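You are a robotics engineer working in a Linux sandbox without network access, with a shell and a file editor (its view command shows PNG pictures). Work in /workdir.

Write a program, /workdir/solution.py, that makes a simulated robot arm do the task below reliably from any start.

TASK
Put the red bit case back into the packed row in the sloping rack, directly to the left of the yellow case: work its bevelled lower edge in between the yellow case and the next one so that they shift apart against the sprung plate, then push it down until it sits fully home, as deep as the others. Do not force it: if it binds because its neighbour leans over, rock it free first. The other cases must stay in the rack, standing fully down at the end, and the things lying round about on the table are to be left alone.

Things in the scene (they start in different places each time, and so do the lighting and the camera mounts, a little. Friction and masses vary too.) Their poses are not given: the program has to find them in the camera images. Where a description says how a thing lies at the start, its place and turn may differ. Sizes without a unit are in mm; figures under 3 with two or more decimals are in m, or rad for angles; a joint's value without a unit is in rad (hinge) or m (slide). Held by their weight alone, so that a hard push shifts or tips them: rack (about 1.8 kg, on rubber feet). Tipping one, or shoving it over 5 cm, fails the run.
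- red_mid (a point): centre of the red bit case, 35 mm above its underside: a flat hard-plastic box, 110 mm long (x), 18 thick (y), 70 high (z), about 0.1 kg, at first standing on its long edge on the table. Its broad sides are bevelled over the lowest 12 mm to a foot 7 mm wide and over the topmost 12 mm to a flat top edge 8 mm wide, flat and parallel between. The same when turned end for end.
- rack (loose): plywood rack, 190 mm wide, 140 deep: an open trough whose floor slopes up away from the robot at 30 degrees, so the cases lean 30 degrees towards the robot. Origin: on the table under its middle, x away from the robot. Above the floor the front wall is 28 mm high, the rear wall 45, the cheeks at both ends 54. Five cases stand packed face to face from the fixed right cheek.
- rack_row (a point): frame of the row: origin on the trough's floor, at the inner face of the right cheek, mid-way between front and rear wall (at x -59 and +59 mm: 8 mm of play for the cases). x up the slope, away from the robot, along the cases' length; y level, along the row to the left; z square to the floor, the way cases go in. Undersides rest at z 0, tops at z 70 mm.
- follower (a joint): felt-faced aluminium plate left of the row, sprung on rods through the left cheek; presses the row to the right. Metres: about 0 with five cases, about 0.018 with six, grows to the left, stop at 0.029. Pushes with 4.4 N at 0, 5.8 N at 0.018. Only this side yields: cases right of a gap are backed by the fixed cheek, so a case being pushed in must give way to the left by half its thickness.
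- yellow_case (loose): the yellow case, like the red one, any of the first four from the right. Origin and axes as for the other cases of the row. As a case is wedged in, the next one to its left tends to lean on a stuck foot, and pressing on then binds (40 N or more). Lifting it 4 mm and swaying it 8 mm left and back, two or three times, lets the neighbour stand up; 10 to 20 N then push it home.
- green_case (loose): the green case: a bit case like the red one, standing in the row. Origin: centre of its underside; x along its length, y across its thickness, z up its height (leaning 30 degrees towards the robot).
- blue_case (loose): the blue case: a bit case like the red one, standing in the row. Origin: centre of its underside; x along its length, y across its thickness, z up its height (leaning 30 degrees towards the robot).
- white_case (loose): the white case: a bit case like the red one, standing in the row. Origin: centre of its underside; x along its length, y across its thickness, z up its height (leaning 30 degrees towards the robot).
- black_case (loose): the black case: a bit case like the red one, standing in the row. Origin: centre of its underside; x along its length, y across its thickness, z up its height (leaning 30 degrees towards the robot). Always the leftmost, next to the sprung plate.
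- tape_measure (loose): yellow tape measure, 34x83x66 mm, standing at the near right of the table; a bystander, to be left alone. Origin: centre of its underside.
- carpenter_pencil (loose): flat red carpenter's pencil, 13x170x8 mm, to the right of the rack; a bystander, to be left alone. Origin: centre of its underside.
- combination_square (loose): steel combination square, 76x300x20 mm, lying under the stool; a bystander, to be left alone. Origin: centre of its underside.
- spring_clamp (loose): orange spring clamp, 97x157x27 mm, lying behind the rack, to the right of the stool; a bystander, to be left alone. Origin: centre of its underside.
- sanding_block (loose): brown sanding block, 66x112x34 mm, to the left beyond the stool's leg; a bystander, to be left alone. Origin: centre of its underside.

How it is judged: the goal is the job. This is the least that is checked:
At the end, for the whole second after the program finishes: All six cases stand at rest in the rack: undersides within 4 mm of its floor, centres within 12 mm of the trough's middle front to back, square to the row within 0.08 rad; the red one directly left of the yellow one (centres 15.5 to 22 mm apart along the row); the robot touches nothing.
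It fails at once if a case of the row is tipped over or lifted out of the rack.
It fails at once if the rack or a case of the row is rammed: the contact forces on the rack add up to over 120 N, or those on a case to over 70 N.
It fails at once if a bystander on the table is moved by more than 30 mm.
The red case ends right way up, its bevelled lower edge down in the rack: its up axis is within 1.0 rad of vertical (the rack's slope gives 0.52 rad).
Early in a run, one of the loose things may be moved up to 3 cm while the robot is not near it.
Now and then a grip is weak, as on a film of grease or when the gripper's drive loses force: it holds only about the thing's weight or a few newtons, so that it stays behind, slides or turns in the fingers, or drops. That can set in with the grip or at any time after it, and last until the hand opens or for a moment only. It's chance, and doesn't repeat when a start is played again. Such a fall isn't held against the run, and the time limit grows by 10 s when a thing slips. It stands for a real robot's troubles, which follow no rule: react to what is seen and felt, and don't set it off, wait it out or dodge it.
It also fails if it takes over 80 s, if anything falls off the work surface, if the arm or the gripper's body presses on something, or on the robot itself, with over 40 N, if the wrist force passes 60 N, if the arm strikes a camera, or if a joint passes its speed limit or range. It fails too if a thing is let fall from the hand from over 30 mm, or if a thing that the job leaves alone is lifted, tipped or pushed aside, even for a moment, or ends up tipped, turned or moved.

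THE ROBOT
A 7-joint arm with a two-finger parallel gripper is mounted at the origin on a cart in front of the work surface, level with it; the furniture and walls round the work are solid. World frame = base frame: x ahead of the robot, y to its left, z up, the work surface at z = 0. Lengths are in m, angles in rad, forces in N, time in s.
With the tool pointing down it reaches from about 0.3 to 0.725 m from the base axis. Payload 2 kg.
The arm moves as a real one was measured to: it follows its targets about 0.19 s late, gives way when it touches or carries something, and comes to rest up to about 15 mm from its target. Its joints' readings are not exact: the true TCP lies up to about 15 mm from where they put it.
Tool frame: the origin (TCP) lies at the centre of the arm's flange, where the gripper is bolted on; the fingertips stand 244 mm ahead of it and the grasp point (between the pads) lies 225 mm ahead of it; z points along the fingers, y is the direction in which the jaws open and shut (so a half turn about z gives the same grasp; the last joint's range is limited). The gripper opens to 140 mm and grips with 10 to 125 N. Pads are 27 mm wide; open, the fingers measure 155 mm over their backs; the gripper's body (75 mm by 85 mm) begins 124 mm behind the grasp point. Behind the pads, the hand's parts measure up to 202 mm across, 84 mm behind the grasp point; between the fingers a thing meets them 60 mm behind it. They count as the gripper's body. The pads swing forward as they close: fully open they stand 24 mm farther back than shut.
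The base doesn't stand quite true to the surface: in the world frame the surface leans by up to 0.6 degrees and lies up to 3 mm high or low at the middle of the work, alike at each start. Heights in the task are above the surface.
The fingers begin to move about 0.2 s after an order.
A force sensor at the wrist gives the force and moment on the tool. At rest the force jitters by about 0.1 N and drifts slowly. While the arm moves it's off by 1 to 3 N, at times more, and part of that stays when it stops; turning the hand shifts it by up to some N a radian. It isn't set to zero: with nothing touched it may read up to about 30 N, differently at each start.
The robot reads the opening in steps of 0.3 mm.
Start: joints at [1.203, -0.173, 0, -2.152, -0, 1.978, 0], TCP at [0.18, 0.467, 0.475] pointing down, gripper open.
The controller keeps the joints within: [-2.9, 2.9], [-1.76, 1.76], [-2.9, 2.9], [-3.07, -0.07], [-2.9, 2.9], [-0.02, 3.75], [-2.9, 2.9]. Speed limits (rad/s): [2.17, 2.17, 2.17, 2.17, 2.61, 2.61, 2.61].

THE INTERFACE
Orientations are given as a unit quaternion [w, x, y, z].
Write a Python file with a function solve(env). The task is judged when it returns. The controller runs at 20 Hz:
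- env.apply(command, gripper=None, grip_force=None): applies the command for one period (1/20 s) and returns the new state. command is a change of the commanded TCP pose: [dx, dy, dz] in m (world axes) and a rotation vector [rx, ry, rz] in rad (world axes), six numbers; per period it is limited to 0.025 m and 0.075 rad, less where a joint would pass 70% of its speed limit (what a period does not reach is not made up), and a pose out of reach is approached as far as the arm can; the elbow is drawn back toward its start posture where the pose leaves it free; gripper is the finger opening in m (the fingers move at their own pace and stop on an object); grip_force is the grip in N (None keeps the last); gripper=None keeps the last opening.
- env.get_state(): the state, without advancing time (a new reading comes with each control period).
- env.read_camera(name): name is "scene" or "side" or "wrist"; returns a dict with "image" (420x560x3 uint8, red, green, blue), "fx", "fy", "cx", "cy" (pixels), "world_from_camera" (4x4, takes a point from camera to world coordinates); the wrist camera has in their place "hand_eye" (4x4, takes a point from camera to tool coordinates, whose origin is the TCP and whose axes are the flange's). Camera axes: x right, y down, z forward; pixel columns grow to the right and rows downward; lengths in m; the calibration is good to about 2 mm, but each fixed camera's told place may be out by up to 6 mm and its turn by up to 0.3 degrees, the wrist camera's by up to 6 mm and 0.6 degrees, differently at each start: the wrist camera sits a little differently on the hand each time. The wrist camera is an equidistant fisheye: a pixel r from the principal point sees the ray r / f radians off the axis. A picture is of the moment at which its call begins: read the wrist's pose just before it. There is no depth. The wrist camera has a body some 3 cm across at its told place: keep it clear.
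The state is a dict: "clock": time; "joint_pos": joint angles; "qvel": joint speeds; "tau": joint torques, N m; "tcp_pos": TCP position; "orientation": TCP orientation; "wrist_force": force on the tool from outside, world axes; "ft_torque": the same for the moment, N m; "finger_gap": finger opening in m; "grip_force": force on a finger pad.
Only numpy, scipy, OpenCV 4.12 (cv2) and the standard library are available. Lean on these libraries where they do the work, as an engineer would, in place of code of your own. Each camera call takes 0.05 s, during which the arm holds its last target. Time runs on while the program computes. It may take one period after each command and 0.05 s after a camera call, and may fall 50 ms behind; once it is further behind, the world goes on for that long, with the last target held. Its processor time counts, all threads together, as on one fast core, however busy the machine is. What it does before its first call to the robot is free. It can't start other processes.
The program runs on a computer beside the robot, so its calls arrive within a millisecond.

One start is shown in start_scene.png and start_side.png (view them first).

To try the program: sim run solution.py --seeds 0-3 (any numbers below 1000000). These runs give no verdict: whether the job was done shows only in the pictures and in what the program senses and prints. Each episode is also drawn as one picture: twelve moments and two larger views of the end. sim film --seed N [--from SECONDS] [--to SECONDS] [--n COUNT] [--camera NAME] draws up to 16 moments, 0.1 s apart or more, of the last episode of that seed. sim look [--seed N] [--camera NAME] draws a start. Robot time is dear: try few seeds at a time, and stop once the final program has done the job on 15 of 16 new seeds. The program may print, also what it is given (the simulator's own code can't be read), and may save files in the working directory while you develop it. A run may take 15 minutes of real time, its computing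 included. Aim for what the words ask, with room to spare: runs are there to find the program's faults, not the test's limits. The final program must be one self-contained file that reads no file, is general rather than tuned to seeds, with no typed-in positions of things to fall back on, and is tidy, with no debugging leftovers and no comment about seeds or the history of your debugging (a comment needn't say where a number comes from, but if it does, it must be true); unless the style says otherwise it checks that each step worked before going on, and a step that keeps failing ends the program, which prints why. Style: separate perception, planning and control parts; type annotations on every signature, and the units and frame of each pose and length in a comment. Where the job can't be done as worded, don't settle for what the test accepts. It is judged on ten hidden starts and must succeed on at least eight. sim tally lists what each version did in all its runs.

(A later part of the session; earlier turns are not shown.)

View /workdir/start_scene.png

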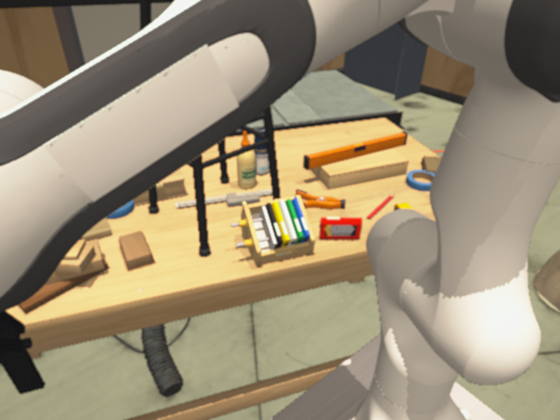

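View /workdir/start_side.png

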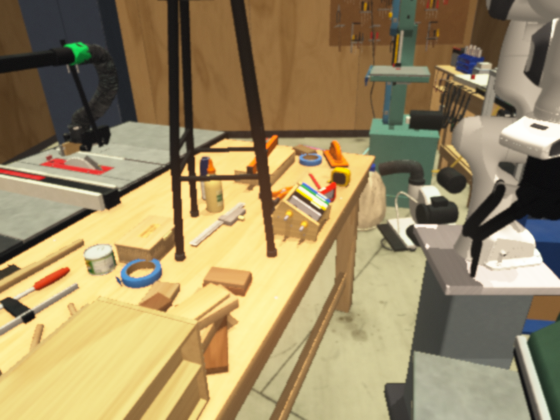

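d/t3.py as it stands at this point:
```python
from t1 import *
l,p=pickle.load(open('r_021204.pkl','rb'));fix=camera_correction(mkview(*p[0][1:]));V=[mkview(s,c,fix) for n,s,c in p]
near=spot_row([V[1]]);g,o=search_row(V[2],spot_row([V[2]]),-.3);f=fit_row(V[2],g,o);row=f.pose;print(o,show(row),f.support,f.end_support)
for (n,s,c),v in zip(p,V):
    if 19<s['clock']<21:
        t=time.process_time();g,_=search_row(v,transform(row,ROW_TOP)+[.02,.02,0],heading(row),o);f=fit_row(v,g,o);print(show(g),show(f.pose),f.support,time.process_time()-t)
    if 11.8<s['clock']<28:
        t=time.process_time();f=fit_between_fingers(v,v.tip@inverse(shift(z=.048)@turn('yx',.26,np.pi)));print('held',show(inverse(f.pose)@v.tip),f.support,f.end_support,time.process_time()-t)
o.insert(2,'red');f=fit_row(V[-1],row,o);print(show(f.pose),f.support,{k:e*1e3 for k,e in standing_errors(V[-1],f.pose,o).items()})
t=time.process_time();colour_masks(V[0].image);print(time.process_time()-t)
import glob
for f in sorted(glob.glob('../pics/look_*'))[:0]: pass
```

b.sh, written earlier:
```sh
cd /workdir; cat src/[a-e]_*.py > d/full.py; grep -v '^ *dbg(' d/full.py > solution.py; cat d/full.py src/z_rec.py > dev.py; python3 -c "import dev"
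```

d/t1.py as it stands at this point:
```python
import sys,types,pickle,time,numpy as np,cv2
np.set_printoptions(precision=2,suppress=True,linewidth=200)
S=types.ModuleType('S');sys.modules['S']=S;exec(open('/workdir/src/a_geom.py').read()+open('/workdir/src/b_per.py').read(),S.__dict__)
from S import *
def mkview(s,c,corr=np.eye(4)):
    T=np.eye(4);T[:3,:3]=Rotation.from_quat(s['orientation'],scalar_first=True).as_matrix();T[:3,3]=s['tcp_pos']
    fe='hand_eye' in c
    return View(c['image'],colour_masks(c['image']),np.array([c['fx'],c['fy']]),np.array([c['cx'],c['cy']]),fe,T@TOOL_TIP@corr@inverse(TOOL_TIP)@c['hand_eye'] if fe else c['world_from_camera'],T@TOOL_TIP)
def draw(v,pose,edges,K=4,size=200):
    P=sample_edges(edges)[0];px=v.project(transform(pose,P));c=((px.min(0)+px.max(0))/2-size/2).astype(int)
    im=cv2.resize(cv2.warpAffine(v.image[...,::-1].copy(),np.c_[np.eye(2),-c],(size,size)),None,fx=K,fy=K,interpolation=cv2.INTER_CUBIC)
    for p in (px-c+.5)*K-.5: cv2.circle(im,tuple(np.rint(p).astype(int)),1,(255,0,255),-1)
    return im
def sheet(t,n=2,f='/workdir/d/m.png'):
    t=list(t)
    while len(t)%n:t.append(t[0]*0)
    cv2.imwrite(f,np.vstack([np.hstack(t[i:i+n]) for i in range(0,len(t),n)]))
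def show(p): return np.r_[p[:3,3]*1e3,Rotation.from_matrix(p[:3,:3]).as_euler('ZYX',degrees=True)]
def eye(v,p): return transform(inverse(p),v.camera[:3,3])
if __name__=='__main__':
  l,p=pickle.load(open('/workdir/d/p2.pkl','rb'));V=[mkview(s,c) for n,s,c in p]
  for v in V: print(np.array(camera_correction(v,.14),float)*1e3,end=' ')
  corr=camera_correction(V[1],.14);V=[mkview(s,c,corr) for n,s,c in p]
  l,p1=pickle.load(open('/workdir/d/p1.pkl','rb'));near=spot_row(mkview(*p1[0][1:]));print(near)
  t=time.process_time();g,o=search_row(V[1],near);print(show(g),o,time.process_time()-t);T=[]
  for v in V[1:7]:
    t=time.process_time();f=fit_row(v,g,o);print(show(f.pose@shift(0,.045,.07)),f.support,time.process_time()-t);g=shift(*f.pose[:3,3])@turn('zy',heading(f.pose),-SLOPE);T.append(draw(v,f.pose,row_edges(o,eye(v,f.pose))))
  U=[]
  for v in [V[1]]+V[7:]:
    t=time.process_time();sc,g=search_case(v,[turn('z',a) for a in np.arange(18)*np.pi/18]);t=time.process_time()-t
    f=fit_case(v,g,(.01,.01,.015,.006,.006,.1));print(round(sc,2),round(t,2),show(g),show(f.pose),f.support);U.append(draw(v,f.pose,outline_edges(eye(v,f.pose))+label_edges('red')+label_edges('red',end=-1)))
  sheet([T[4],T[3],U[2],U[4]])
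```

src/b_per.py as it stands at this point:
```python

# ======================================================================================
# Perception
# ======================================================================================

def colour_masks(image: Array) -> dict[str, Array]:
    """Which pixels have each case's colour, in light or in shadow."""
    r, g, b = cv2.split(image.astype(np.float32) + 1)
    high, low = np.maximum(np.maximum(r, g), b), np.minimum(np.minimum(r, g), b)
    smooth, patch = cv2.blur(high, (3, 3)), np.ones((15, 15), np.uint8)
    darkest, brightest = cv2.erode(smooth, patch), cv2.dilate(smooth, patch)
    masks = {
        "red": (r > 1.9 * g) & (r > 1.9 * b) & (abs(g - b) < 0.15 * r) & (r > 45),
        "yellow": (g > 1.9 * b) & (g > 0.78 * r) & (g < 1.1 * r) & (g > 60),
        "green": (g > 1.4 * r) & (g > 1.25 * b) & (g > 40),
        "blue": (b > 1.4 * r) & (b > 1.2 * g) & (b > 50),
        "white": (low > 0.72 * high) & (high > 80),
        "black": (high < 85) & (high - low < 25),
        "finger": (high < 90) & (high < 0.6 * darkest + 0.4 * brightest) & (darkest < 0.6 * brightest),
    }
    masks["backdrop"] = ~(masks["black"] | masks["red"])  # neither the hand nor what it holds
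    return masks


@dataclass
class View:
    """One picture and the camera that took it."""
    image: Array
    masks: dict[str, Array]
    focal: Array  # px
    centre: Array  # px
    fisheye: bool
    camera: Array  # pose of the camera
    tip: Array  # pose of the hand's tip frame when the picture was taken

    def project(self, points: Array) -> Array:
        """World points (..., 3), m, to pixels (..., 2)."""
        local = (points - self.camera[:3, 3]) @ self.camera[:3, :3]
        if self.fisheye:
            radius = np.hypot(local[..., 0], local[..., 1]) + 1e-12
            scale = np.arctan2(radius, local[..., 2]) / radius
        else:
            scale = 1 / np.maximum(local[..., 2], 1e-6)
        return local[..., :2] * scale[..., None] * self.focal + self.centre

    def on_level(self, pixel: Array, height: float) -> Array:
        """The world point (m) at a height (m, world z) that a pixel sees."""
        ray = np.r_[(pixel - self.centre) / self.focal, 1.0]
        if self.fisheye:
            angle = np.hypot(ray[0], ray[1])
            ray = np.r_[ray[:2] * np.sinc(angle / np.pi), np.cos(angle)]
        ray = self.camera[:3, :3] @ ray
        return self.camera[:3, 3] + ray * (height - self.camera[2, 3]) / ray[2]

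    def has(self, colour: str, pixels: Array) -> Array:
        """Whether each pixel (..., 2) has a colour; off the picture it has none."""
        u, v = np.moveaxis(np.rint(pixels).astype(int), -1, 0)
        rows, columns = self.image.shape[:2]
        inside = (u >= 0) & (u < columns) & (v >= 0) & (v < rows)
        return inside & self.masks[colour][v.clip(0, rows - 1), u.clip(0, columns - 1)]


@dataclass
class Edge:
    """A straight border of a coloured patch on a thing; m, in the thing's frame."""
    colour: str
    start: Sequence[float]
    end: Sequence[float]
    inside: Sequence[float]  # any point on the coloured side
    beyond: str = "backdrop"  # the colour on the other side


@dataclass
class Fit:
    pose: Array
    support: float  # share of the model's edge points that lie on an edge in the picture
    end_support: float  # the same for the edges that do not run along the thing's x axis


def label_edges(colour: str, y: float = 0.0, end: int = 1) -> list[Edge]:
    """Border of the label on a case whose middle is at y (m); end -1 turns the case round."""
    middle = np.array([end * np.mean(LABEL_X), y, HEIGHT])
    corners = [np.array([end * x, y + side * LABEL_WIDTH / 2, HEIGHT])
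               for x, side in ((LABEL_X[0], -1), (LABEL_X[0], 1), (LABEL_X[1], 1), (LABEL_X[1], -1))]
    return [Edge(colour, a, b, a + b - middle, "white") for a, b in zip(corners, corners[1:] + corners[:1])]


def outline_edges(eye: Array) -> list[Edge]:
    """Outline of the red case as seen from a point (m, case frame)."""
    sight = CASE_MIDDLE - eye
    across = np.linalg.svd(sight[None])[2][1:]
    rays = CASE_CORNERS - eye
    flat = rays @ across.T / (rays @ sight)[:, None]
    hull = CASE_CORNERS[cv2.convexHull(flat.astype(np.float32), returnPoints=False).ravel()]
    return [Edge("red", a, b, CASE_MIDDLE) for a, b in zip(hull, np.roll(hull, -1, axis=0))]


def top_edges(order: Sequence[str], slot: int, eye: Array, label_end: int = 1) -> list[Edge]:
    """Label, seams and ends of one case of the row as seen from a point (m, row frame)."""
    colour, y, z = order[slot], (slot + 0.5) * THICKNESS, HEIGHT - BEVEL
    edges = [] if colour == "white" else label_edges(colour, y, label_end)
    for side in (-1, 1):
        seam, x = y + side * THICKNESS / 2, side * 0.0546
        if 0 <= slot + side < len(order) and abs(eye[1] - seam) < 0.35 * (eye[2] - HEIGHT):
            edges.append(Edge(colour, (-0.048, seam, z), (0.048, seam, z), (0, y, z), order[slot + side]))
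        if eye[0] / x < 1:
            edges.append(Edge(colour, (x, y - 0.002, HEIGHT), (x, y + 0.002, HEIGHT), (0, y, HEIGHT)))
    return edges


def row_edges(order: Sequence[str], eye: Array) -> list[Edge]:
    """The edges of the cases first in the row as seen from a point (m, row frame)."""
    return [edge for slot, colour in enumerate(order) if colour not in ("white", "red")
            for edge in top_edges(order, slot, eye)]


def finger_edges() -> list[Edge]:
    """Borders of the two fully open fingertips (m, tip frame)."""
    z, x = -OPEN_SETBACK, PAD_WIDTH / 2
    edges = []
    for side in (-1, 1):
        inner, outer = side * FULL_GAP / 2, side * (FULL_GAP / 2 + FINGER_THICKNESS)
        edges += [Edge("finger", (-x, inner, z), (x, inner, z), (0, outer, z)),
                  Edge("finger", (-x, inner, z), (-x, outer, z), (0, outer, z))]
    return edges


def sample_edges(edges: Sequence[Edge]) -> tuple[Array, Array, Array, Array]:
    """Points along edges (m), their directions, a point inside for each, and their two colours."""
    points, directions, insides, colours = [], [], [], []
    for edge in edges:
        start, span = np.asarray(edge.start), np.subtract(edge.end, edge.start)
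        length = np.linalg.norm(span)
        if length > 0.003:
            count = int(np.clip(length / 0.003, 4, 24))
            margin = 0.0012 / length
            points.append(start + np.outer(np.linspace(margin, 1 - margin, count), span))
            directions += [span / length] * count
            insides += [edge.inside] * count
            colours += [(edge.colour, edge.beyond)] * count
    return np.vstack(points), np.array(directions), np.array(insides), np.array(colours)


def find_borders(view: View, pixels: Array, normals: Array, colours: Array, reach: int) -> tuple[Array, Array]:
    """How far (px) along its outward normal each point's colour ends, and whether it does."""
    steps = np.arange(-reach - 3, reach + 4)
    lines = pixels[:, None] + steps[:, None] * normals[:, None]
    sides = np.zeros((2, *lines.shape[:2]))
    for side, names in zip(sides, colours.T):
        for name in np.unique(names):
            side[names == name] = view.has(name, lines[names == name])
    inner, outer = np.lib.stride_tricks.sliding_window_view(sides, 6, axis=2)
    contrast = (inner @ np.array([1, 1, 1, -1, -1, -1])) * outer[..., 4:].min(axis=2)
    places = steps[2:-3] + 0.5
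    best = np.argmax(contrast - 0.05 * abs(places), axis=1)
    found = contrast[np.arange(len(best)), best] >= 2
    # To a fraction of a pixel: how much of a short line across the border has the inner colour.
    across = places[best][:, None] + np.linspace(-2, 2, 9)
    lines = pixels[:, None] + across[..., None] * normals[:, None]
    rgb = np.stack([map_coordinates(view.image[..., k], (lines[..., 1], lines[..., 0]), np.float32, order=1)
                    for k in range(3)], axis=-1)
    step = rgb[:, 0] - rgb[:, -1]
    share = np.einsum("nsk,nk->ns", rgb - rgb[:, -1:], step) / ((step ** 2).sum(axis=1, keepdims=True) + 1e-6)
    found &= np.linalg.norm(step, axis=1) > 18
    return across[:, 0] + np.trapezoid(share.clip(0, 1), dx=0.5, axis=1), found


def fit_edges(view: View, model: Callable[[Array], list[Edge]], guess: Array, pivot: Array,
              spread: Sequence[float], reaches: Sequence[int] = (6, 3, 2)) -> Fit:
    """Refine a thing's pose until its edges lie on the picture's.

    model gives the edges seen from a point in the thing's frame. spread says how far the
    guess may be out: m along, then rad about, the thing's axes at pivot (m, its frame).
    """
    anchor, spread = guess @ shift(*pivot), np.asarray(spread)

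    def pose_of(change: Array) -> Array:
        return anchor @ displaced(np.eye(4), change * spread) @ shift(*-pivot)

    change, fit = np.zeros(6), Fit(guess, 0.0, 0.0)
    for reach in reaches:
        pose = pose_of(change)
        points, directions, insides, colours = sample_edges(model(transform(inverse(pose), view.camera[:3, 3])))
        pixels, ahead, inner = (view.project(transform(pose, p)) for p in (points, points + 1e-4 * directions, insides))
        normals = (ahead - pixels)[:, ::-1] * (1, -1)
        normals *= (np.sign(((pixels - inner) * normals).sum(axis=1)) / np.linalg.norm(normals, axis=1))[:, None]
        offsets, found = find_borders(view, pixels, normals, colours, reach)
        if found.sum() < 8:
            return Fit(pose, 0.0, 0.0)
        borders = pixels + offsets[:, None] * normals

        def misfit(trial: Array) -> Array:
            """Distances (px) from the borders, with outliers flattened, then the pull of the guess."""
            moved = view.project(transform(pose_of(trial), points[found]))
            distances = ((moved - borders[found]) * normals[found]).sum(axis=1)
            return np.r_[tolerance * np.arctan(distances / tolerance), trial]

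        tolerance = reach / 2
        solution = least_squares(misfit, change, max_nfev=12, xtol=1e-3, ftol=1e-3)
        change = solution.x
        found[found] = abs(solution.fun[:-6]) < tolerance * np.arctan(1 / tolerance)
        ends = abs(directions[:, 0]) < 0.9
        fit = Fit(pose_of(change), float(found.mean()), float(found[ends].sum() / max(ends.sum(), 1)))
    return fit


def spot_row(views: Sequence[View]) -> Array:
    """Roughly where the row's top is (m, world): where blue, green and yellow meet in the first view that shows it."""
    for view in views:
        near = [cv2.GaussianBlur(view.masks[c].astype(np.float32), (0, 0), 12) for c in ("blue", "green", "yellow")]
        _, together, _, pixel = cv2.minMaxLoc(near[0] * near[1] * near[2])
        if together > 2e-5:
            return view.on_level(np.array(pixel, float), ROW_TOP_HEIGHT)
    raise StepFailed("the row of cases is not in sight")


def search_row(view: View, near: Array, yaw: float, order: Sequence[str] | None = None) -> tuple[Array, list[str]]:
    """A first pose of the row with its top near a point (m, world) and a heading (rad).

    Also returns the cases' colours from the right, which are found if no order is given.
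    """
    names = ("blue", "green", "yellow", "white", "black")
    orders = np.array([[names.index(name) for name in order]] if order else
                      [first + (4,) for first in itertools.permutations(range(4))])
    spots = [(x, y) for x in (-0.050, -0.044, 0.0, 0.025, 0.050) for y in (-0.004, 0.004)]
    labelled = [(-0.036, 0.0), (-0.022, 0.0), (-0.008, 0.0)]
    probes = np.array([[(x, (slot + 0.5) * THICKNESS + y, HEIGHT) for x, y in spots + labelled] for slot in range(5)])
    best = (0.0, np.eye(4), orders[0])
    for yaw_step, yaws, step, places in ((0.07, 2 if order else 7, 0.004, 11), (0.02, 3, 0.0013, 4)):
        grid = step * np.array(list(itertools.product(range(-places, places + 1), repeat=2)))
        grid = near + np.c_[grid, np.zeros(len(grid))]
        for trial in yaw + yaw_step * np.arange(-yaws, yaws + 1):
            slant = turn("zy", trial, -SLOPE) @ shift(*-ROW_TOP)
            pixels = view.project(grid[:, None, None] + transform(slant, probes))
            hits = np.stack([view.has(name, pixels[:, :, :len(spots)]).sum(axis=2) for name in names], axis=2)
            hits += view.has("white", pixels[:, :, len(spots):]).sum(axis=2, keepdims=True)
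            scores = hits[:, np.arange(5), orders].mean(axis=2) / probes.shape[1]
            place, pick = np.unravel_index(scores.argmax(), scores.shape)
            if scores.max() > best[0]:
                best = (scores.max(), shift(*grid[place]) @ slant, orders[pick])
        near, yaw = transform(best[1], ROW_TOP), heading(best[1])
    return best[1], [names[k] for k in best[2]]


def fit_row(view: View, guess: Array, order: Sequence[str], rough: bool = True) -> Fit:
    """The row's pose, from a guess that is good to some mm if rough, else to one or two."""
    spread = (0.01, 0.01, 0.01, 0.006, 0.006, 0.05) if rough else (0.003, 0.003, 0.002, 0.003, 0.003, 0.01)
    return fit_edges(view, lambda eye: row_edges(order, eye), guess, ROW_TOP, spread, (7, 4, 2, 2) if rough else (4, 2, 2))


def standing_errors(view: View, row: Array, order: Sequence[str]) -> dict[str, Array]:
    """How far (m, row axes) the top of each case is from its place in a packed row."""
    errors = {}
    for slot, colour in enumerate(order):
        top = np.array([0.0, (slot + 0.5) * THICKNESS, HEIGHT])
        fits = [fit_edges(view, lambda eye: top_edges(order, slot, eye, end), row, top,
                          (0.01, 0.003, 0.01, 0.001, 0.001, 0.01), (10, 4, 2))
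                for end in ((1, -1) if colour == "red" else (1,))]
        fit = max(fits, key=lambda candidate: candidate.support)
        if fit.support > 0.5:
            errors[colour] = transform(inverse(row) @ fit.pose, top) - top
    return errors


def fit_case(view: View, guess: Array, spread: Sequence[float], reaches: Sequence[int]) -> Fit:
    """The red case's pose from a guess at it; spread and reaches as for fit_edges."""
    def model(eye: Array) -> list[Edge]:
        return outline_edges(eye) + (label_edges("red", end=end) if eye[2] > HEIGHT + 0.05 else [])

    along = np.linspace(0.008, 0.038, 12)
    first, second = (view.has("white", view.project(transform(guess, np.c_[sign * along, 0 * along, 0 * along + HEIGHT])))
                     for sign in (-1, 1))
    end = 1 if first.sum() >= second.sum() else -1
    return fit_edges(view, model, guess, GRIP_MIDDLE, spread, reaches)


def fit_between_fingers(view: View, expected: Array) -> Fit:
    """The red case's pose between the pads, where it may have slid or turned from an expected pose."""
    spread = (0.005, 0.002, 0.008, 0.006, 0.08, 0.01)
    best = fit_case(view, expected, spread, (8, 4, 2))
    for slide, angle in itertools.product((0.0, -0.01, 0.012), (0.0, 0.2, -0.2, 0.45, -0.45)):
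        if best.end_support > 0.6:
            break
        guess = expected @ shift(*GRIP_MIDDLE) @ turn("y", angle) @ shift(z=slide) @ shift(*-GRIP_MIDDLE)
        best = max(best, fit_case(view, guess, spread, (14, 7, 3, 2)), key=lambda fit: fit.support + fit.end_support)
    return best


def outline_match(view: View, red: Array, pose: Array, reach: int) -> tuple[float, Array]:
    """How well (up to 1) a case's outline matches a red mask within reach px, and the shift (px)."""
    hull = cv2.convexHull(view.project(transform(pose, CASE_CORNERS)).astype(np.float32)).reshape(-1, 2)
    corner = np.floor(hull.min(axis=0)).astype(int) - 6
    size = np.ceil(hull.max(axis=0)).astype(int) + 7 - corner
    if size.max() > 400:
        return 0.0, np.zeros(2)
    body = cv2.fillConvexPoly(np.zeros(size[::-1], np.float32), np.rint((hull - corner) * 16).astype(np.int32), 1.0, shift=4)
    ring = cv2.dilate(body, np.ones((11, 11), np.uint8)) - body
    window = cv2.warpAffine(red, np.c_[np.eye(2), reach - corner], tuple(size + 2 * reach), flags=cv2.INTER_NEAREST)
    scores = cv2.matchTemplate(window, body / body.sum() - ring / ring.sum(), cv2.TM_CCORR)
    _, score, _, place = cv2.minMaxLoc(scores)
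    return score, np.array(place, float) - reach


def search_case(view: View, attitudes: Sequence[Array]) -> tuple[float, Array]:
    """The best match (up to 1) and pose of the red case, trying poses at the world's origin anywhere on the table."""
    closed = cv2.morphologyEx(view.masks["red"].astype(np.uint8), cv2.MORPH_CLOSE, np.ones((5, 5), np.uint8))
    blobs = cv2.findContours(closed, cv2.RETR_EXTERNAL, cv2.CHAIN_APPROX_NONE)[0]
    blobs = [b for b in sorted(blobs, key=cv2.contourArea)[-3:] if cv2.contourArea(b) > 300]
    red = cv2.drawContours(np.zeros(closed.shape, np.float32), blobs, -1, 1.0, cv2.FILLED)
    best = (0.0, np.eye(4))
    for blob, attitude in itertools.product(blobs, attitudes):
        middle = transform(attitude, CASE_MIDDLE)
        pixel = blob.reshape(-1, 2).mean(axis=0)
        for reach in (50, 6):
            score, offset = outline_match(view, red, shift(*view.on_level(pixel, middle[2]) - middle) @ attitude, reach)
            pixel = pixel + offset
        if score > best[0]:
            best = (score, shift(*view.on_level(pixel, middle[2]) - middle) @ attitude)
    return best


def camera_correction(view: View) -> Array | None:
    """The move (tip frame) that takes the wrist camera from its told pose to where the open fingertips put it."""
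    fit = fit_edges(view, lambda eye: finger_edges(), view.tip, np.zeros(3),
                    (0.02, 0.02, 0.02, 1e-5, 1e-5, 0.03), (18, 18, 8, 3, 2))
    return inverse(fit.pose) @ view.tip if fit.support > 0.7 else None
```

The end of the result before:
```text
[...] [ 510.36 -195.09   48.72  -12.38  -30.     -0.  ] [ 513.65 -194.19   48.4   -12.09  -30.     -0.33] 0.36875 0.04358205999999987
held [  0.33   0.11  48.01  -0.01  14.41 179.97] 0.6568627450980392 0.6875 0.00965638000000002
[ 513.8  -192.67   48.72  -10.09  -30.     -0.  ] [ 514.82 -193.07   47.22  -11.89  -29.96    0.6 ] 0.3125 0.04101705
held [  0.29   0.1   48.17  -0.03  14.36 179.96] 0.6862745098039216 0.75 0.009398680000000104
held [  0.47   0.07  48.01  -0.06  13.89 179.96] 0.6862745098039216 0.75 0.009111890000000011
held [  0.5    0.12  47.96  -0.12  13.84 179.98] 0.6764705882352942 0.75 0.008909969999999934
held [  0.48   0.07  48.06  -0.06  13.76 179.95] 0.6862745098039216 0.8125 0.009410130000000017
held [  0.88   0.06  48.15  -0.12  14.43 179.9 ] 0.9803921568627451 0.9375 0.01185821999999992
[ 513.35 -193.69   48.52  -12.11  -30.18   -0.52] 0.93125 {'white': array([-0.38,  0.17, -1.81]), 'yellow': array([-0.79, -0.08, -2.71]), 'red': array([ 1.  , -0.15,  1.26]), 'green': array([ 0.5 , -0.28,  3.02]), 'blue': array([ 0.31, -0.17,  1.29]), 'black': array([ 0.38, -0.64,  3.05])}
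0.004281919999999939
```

```bash
cd /workdir/d; cat >> t3.py <<'E'
v=V[-1];row=fit_row(v,row,o).pose;e=eye(v,row);print(e)
E=[x for k in range(6) for x in top_edges(o,k,e,-1 if k==2 else 1)]+[Edge('red',(.063,0,.045),(.063,.15,.045),(0,0,0)),Edge('red',(-.055,0,.028),(-.055,.15,.028),(0,0,0))]
sheet([draw(v,row,E,7,200)],1)
E
python3 t3.py | tail -1
```

View /workdir/d/m.png

View /workdir/pics/film_9_1.png

```text
[-0.01  0.04  0.34]
```

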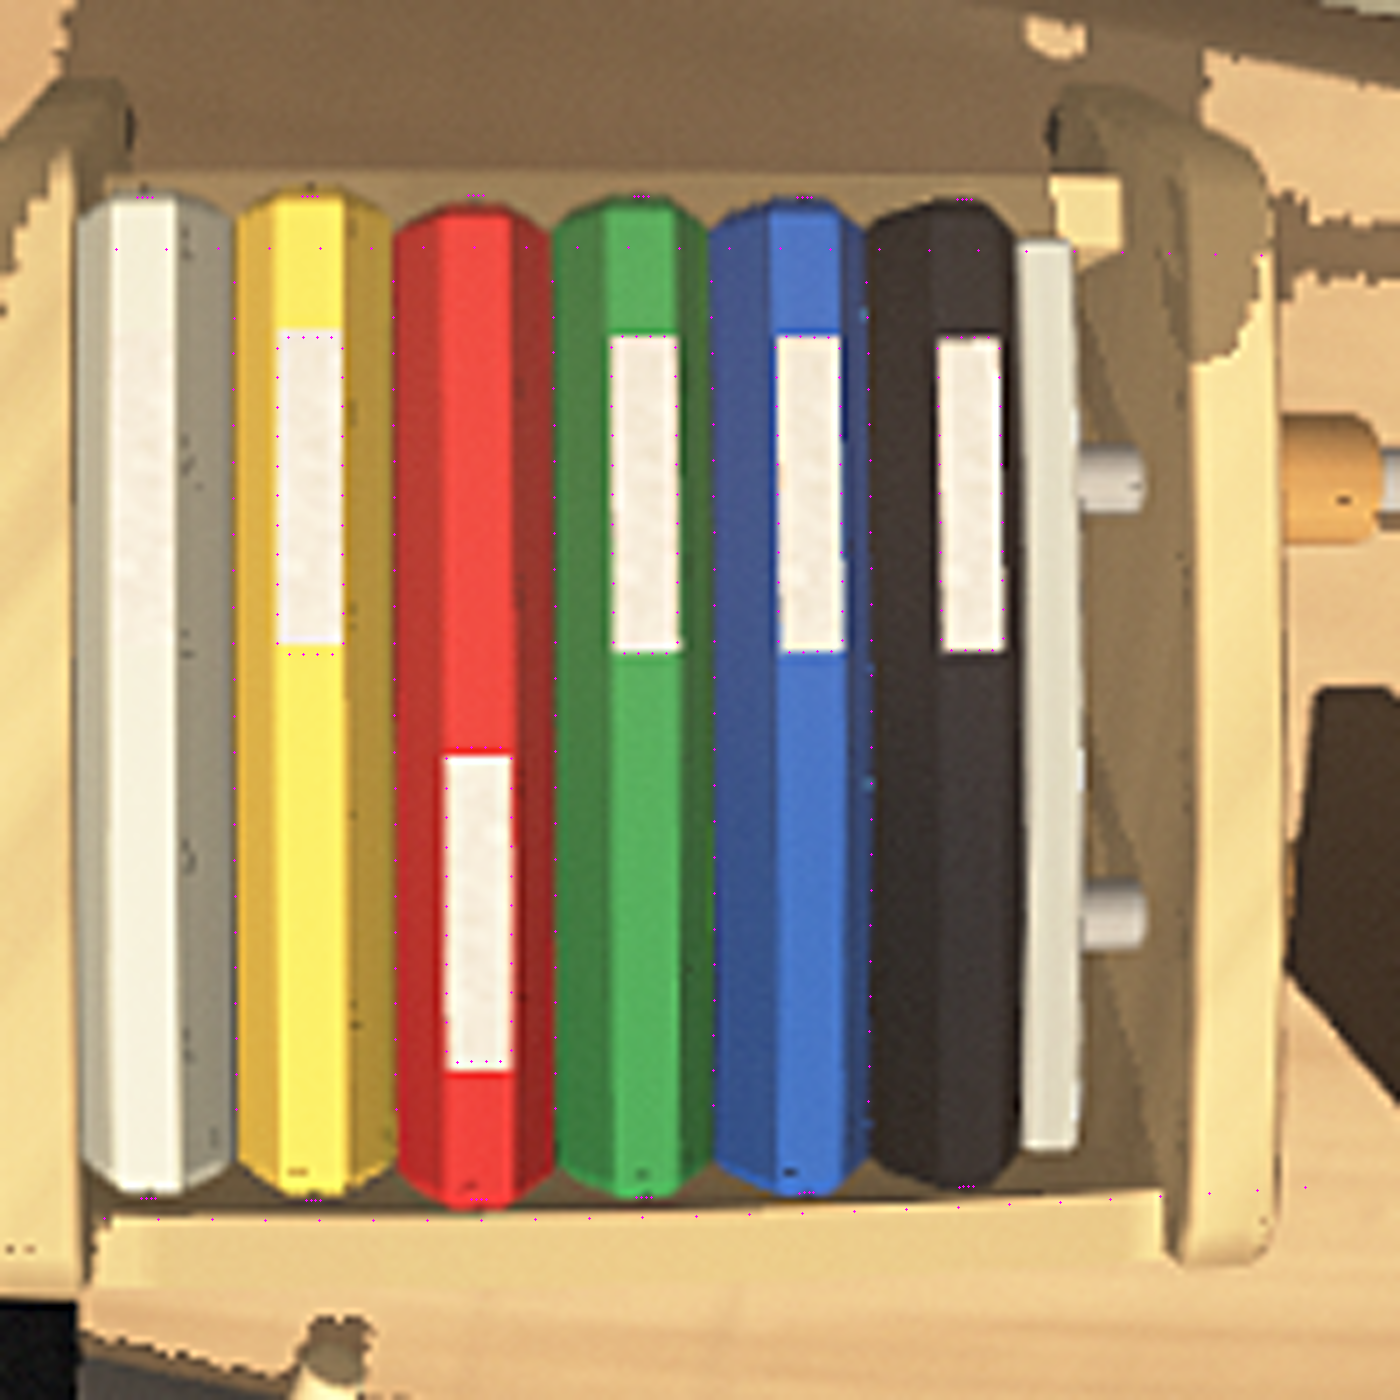

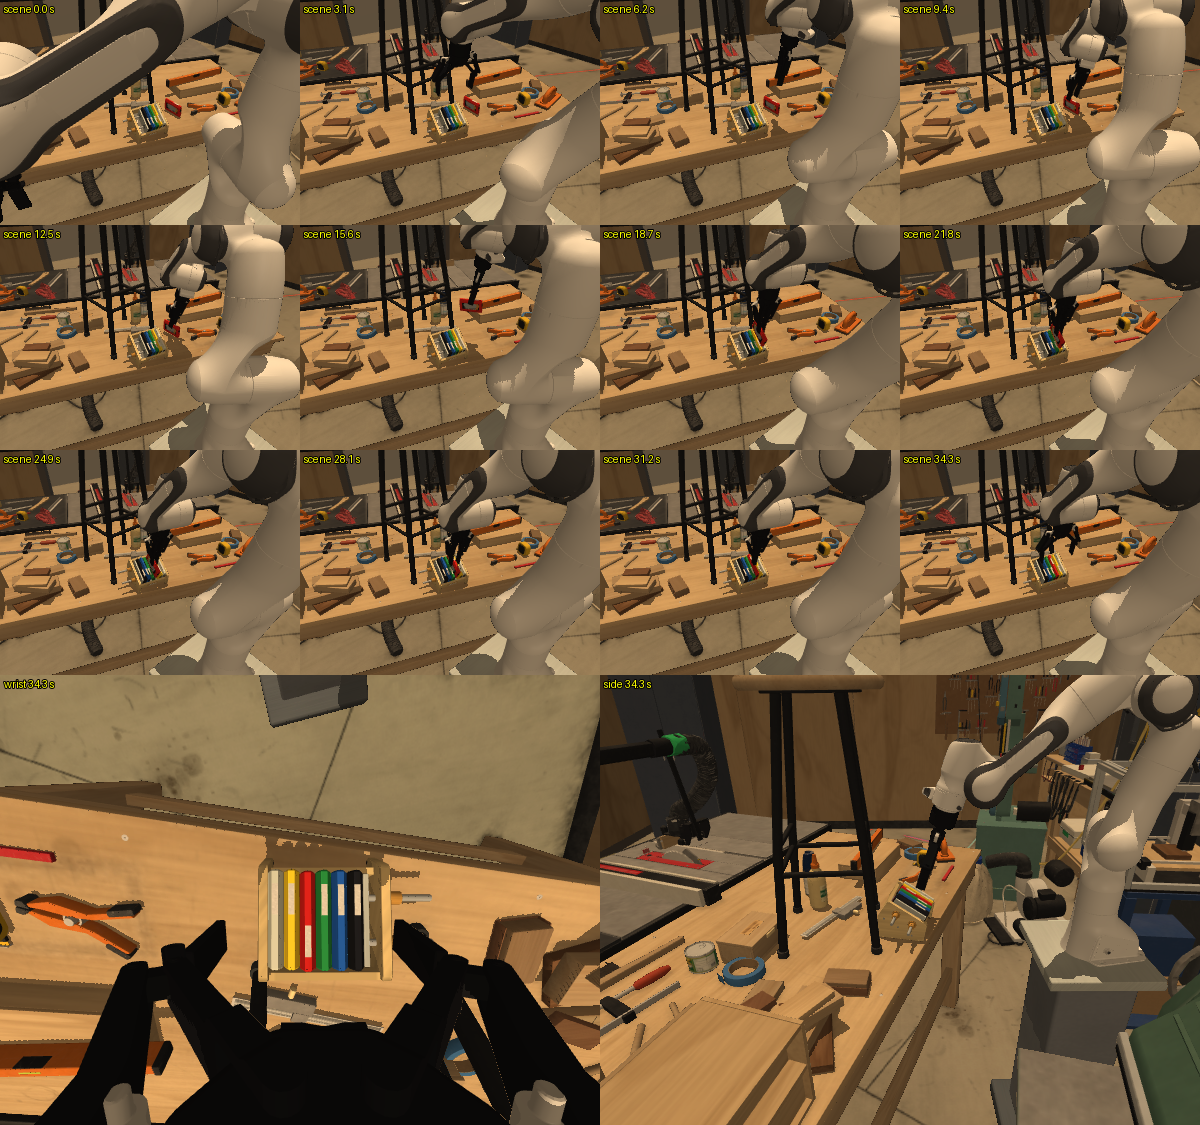

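```bash
cd /workdir; python3 - <<'E'
s=open('src/b_per.py').read()
s=s.replace('''~(masks["black"] | masks["red"])''','''~((high < 60) & (high - low < 16)) & ~masks["red"]''')
s=s.replace("np.clip(length / 0.003, 4, 24)","np.clip(length / 0.004, 5, 16)")
open('src/b_per.py','w').write(s)
E
cd d; cat >> t3.py <<'E'
def report(v,pose,edges):
    out=[]
    for e in edges:
        P,Dn,I,C=sample_edges([e])
        px,ah,inn=(v.project(transform(pose,q)) for q in (P,P+1e-4*Dn,I));n=(ah-px)[:,::-1]*(1,-1);n*=(np.sign(((px-inn)*n).sum(1))/np.linalg.norm(n,axis=1))[:,None]
        off,f=find_borders(v,px,n,C,3);out.append('%5.2f'%np.median(off[f]) if f.sum()>1 else '  -  ')
    return ' '.join(out)
for k in range(6): print(o[k],report(v,row,top_edges(o,k,e,-1 if k==2 else 1)))
E
python3 t3.py | tail -10; cd ..; sh b.sh; sim run dev.py --seeds 2-4 | tee d/out.txt
```

```text
held [  0.88   0.01  48.08  -0.08  14.43 179.93] 0.9772727272727273 0.95 0.009770009999999996
[ 513.22 -193.58   48.66  -12.22  -30.23   -0.41] 0.90625 {'white': array([-0.36,  0.22, -1.64]), 'yellow': array([-0.72, -0.05, -2.5 ]), 'red': array([ 1.04, -0.11,  1.11]), 'green': array([ 0.06,  0.06, -0.49]), 'blue': array([ 0.31, -0.21,  1.6 ]), 'black': array([ 0.31, -0.53,  2.56])}
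0.004682369999999825
[-0.01  0.04  0.34]
white  0.41  0.45 -0.88
yellow -1.06 -0.00  1.34 -0.19 -0.45 -0.55 -0.25 -1.16
red -1.21 -0.18  1.28 -0.05  0.24 -2.14 -0.12  2.25
green  0.04 -0.09  0.05 -0.04  0.14 -1.62  0.04  0.04
blue  0.04 -0.00 -0.05  0.10 -0.08 -0.29 -0.09  1.23
black  0.27  0.03 -0.12  0.04  0.09  0.17  1.46
seed 2: ran (33.82 s, 0.12 s of it while the program computed)
  peaks (forces smoothed over 0.04 s; joint_speed as a share of its limit): {'wrist_N': 22.01, 'joint_speed': 0.41}
  printed:
          [3.1] row [ 476.3 -303.5   49.5  -26.9  -30.1   -0.5] 1.00/1.00 [-4.4  2.1  0.4 -0.5 -0.  -0. ]
      3.1 s  row from the right: white, yellow, green, blue, black
          [5.0] case 0.64 [ 437.7 -393.6    5.5  125.4    0.1    0.1] 0.80/0.95
          [7.6] case 0.95 [ 433.5 -392.9    4.9  -54.8    0.    -0.2] 0.99/0.99
          [8.4] case [ 433.6 -392.1    4.3  -54.7    0.    -0.2] 0.90/1.00
          [10.5] close 0.0139 66 [ 434.  -392.2    3.   -54.4    0.1   -0.2] 0.66/0.73 [  0.4  -0.   49.2  -0.4  14.7 180. ]
          [15.8] row [ 475.  -302.4   49.9  -26.3  -30.1   -0.8] 0.41/0.45 [ 472.  -302.9   49.1  -26.4  -30.    -0. ]
          [16.8] aim [ 474.7 -301.7   50.1  -26.3  -30.1   -0.8] 0.45/0.40 [ 2.6 34.6 80.6 -0.1  0.2 -0.1]
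          [17.5] aim [ 474.7 -301.6   49.9  -26.4  -30.1   -0.8] 0.47/0.44 [ 3.7 35.6 76.   0.   0.  -0. ]
          [21.4] press False depth 40.2 force [-0.96  0.58 23.07]
     21.6 s  rocking at 40 mm, where it binds
          [23.2] sway 7.5
          [24.1] sway 7.7
          [24.9] press True depth 40.9 force [-0.23  0.38 11.64]
     25.1 s  wedged in
          [30.6] push depth 70.7 force [-1.91 -0.1  21.21] [ 1.3 45.2 -0.7 -0.   0.2  0. ]
     30.9 s  pushed home
          [32.4] final [ 474.4 -300.4   49.2  -26.7  -30.2   -0.6] 0.95/0.84
          [32.4] white [-0.1 -0.3 -2.2] yellow [-0.3 -0.1 -2. ] red [ 2.5 -0.  -0.5] green [ 0.   0.1 -1.4] blue [ 0.   0.1 -0.5] black [ 0.2 -0.6  3.2]
    REC d/r_006747.pkl
seed 3: ran (35.53 s, 0.13 s of it while the program computed)
  peaks (forces smoothed over 0.04 s; joint_speed as a share of its limit): {'wrist_N': 21.73, 'joint_speed': 0.33}
  printed:
          [3.4] row [ 491.  -265.2   49.4  -18.4  -30.    -1.5] 0.98/0.95 [ 0.1  0.6  4.  -0.   0.   0. ]
      3.4 s  row from the right: yellow, blue, green, white, black
          [5.2] case 0.79 [ 415.5 -464.     9.6   35.2    0.2   -0.4] 0.87/0.95
          [8.7] case 0.92 [ 410.4 -460.7    4.5 -145.2   -0.    -0. ] 1.00/1.00
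          [9.6] case [ 411.1 -460.4    3.2 -145.2   -0.1    0.2] 0.96/0.94
          [11.7] close 0.0142 66 [ 412.  -460.7    2.9 -145.1   -0.2    0.5] 0.67/0.71 [  0.5  -0.1  48.1  -0.2  15.1 179.7]
          [13.2] held 0.0142 66 [ 409.9 -459.2  117.2 -144.9   -2.2    0.3] 0.62/0.63 [ -0.1  -0.   46.4  -0.2  17.2 179.6]
          [17.4] row [ 488.9 -263.4   50.8  -18.2  -30.    -1.6] 0.38/0.39 [ 488.2 -263.6   48.4  -18.4  -30.     0. ]
          [18.4] aim [ 489.3 -262.6   50.2  -18.2  -30.    -1.6] 0.43/0.39 [ 2.8 16.5 81.6 -0.1  0.2 -0.1]
          [19.5] aim [ 489.4 -262.4   49.8  -18.2  -30.    -1.6] 0.45/0.42 [ 3.6 17.7 76.1 -0.1  0.   0. ]
          [23.1] press True depth 40.4 force [ 0.43  0.65 19.29]
     23.3 s  rocking at 41 mm
          [25.1] sway 7.6
          [26.0] sway 7.2
          [26.7] press True depth 40.8 force [0.02 1.96 7.95]
     26.9 s  wedged in
          [32.3] push depth 70.7 force [-2.03  1.15 21.91] [ 2.4 28.3 -0.7  0.1  0.1  0.1]
     32.5 s  pushed home
          [34.1] final [ 490.1 -259.6   48.7  -18.4  -30.1   -1.4] 0.95/0.84
          [34.1] yellow [-0.  -0.1 -0.4] red [3.2 0.1 1.3] blue [-0.1  0.  -0.1] green [-0.2  0.1  0.2] white [ 0.3  0.2 -0.9] black [ 1.  -0.6  3.3]
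    REC d/r_065939.pkl
seed 4: ran (34.82 s, 0.07 s of it while the program computed)
  peaks (forces smoothed over 0.04 s; joint_speed as a share of its limit): {'wrist_N': 20.96, 'joint_speed': 0.45}
  printed:
          [3.4] row [ 487.8 -265.8   49.3  -27.1  -30.1   -0.4] 0.96/0.86 [ 1.4  0.9 -3.2  0.2 -0.  -0. ]
      3.4 s  row from the right: white, green, blue, yellow, black
          [5.2] case 0.48 [ 421.8 -414.8    7.3   86.2    0.4    0.1] 0.63/0.78
          [7.5] case 0.93 [ 416.6 -412.6    4.5  -93.5   -0.1   -0.1] 1.00/1.00
          [8.7] case [ 416.8 -411.8    4.   -93.5   -0.1   -0.2] 0.97/0.95
          [10.8] close 0.0139 67 [ 417.6 -412.1    2.3  -93.1   -0.2    0. ] 0.68/0.69 [  0.3  -0.   49.7  -0.4  14.9 179.9]
          [14.8] held 0.0139 66 [ 468.5 -175.5  159.2  -28.6  -25.9   -0.2] 0.65/0.63 [  1.2  -0.3  52.3  -0.4  12.  179.9]
          [15.2] held 0.0139 66 [ 474.4 -177.3  150.1  -27.5  -27.2   -0.2] 0.66/0.64 [  1.2  -0.2  52.1  -0.5  11.8 179.9]
          [15.9] row [ 487.4 -263.5   49.6  -27.   -30.1   -0.5] 0.46/0.40 [ 486.9 -265.3   48.9  -27.1  -30.     0. ]
          [16.9] held 0.0139 66 [ 484.6 -180.9  117.   -27.   -27.    -0.5] 0.63/0.64 [  1.2  -0.2  52.2  -0.4  11.9 179.9]
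          [16.9] aim [ 487.1 -262.4   50.   -26.9  -30.1   -0.5] 0.45/0.38 [ 3.4 70.  80.7 -0.1  0.1 -0.1]
          [17.6] aim [ 487.1 -262.1   50.1  -27.   -30.1   -0.5] 0.51/0.44 [ 4.1 71.6 75.9 -0.1 -0.   0. ]
          [19.4] held 0.0139 66 [ 489.9 -181.7  109.6  -26.9  -27.4   -0.5] 0.63/0.63 [  1.1  -0.2  51.5  -0.5  12.2 179.9]
          [20.2] held 0.0139 67 [ 498.9 -181.    96.6  -26.6  -27.2   -0.7] 0.63/0.63 [   1.2   -0.2   51.6   -0.6   12.  -180. ]
          [21.7] press True depth 40.4 force [-0.1   0.11 12.64]
     21.9 s  rocking at 41 mm
          [23.6] sway 7.1
          [24.6] sway 7.4
          [25.0] press True depth 40.5 force [-0.43 -1.69  5.77]
     25.2 s  wedged in
          [31.6] push depth 70.8 force [-2.64  1.38 20.2 ] [ 0.6 81.6 -0.8 -0.   0.3 -0. ]
     31.8 s  pushed home
          [33.4] final [ 486.2 -261.6   48.5  -27.   -30.1   -0.5] 0.97/0.90
          [33.4] white [ 0.7 -0.2 -1.6] green [-0.1  0.1  0.9] blue [-0.1  0.1 -0.1] yellow [-0.1  0.  -0.7] red [ 3.5 -0.3  1.3] black [ 1.  -0.7  3.8]
    REC d/r_163218.pkl
seed 2 drawn, picture: /workdir/pics/film_12_2.png
seed 3 drawn, picture: /workdir/pics/film_12_3.png
seed 4 drawn, picture: /workdir/pics/film_12_4.png
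3 run
```

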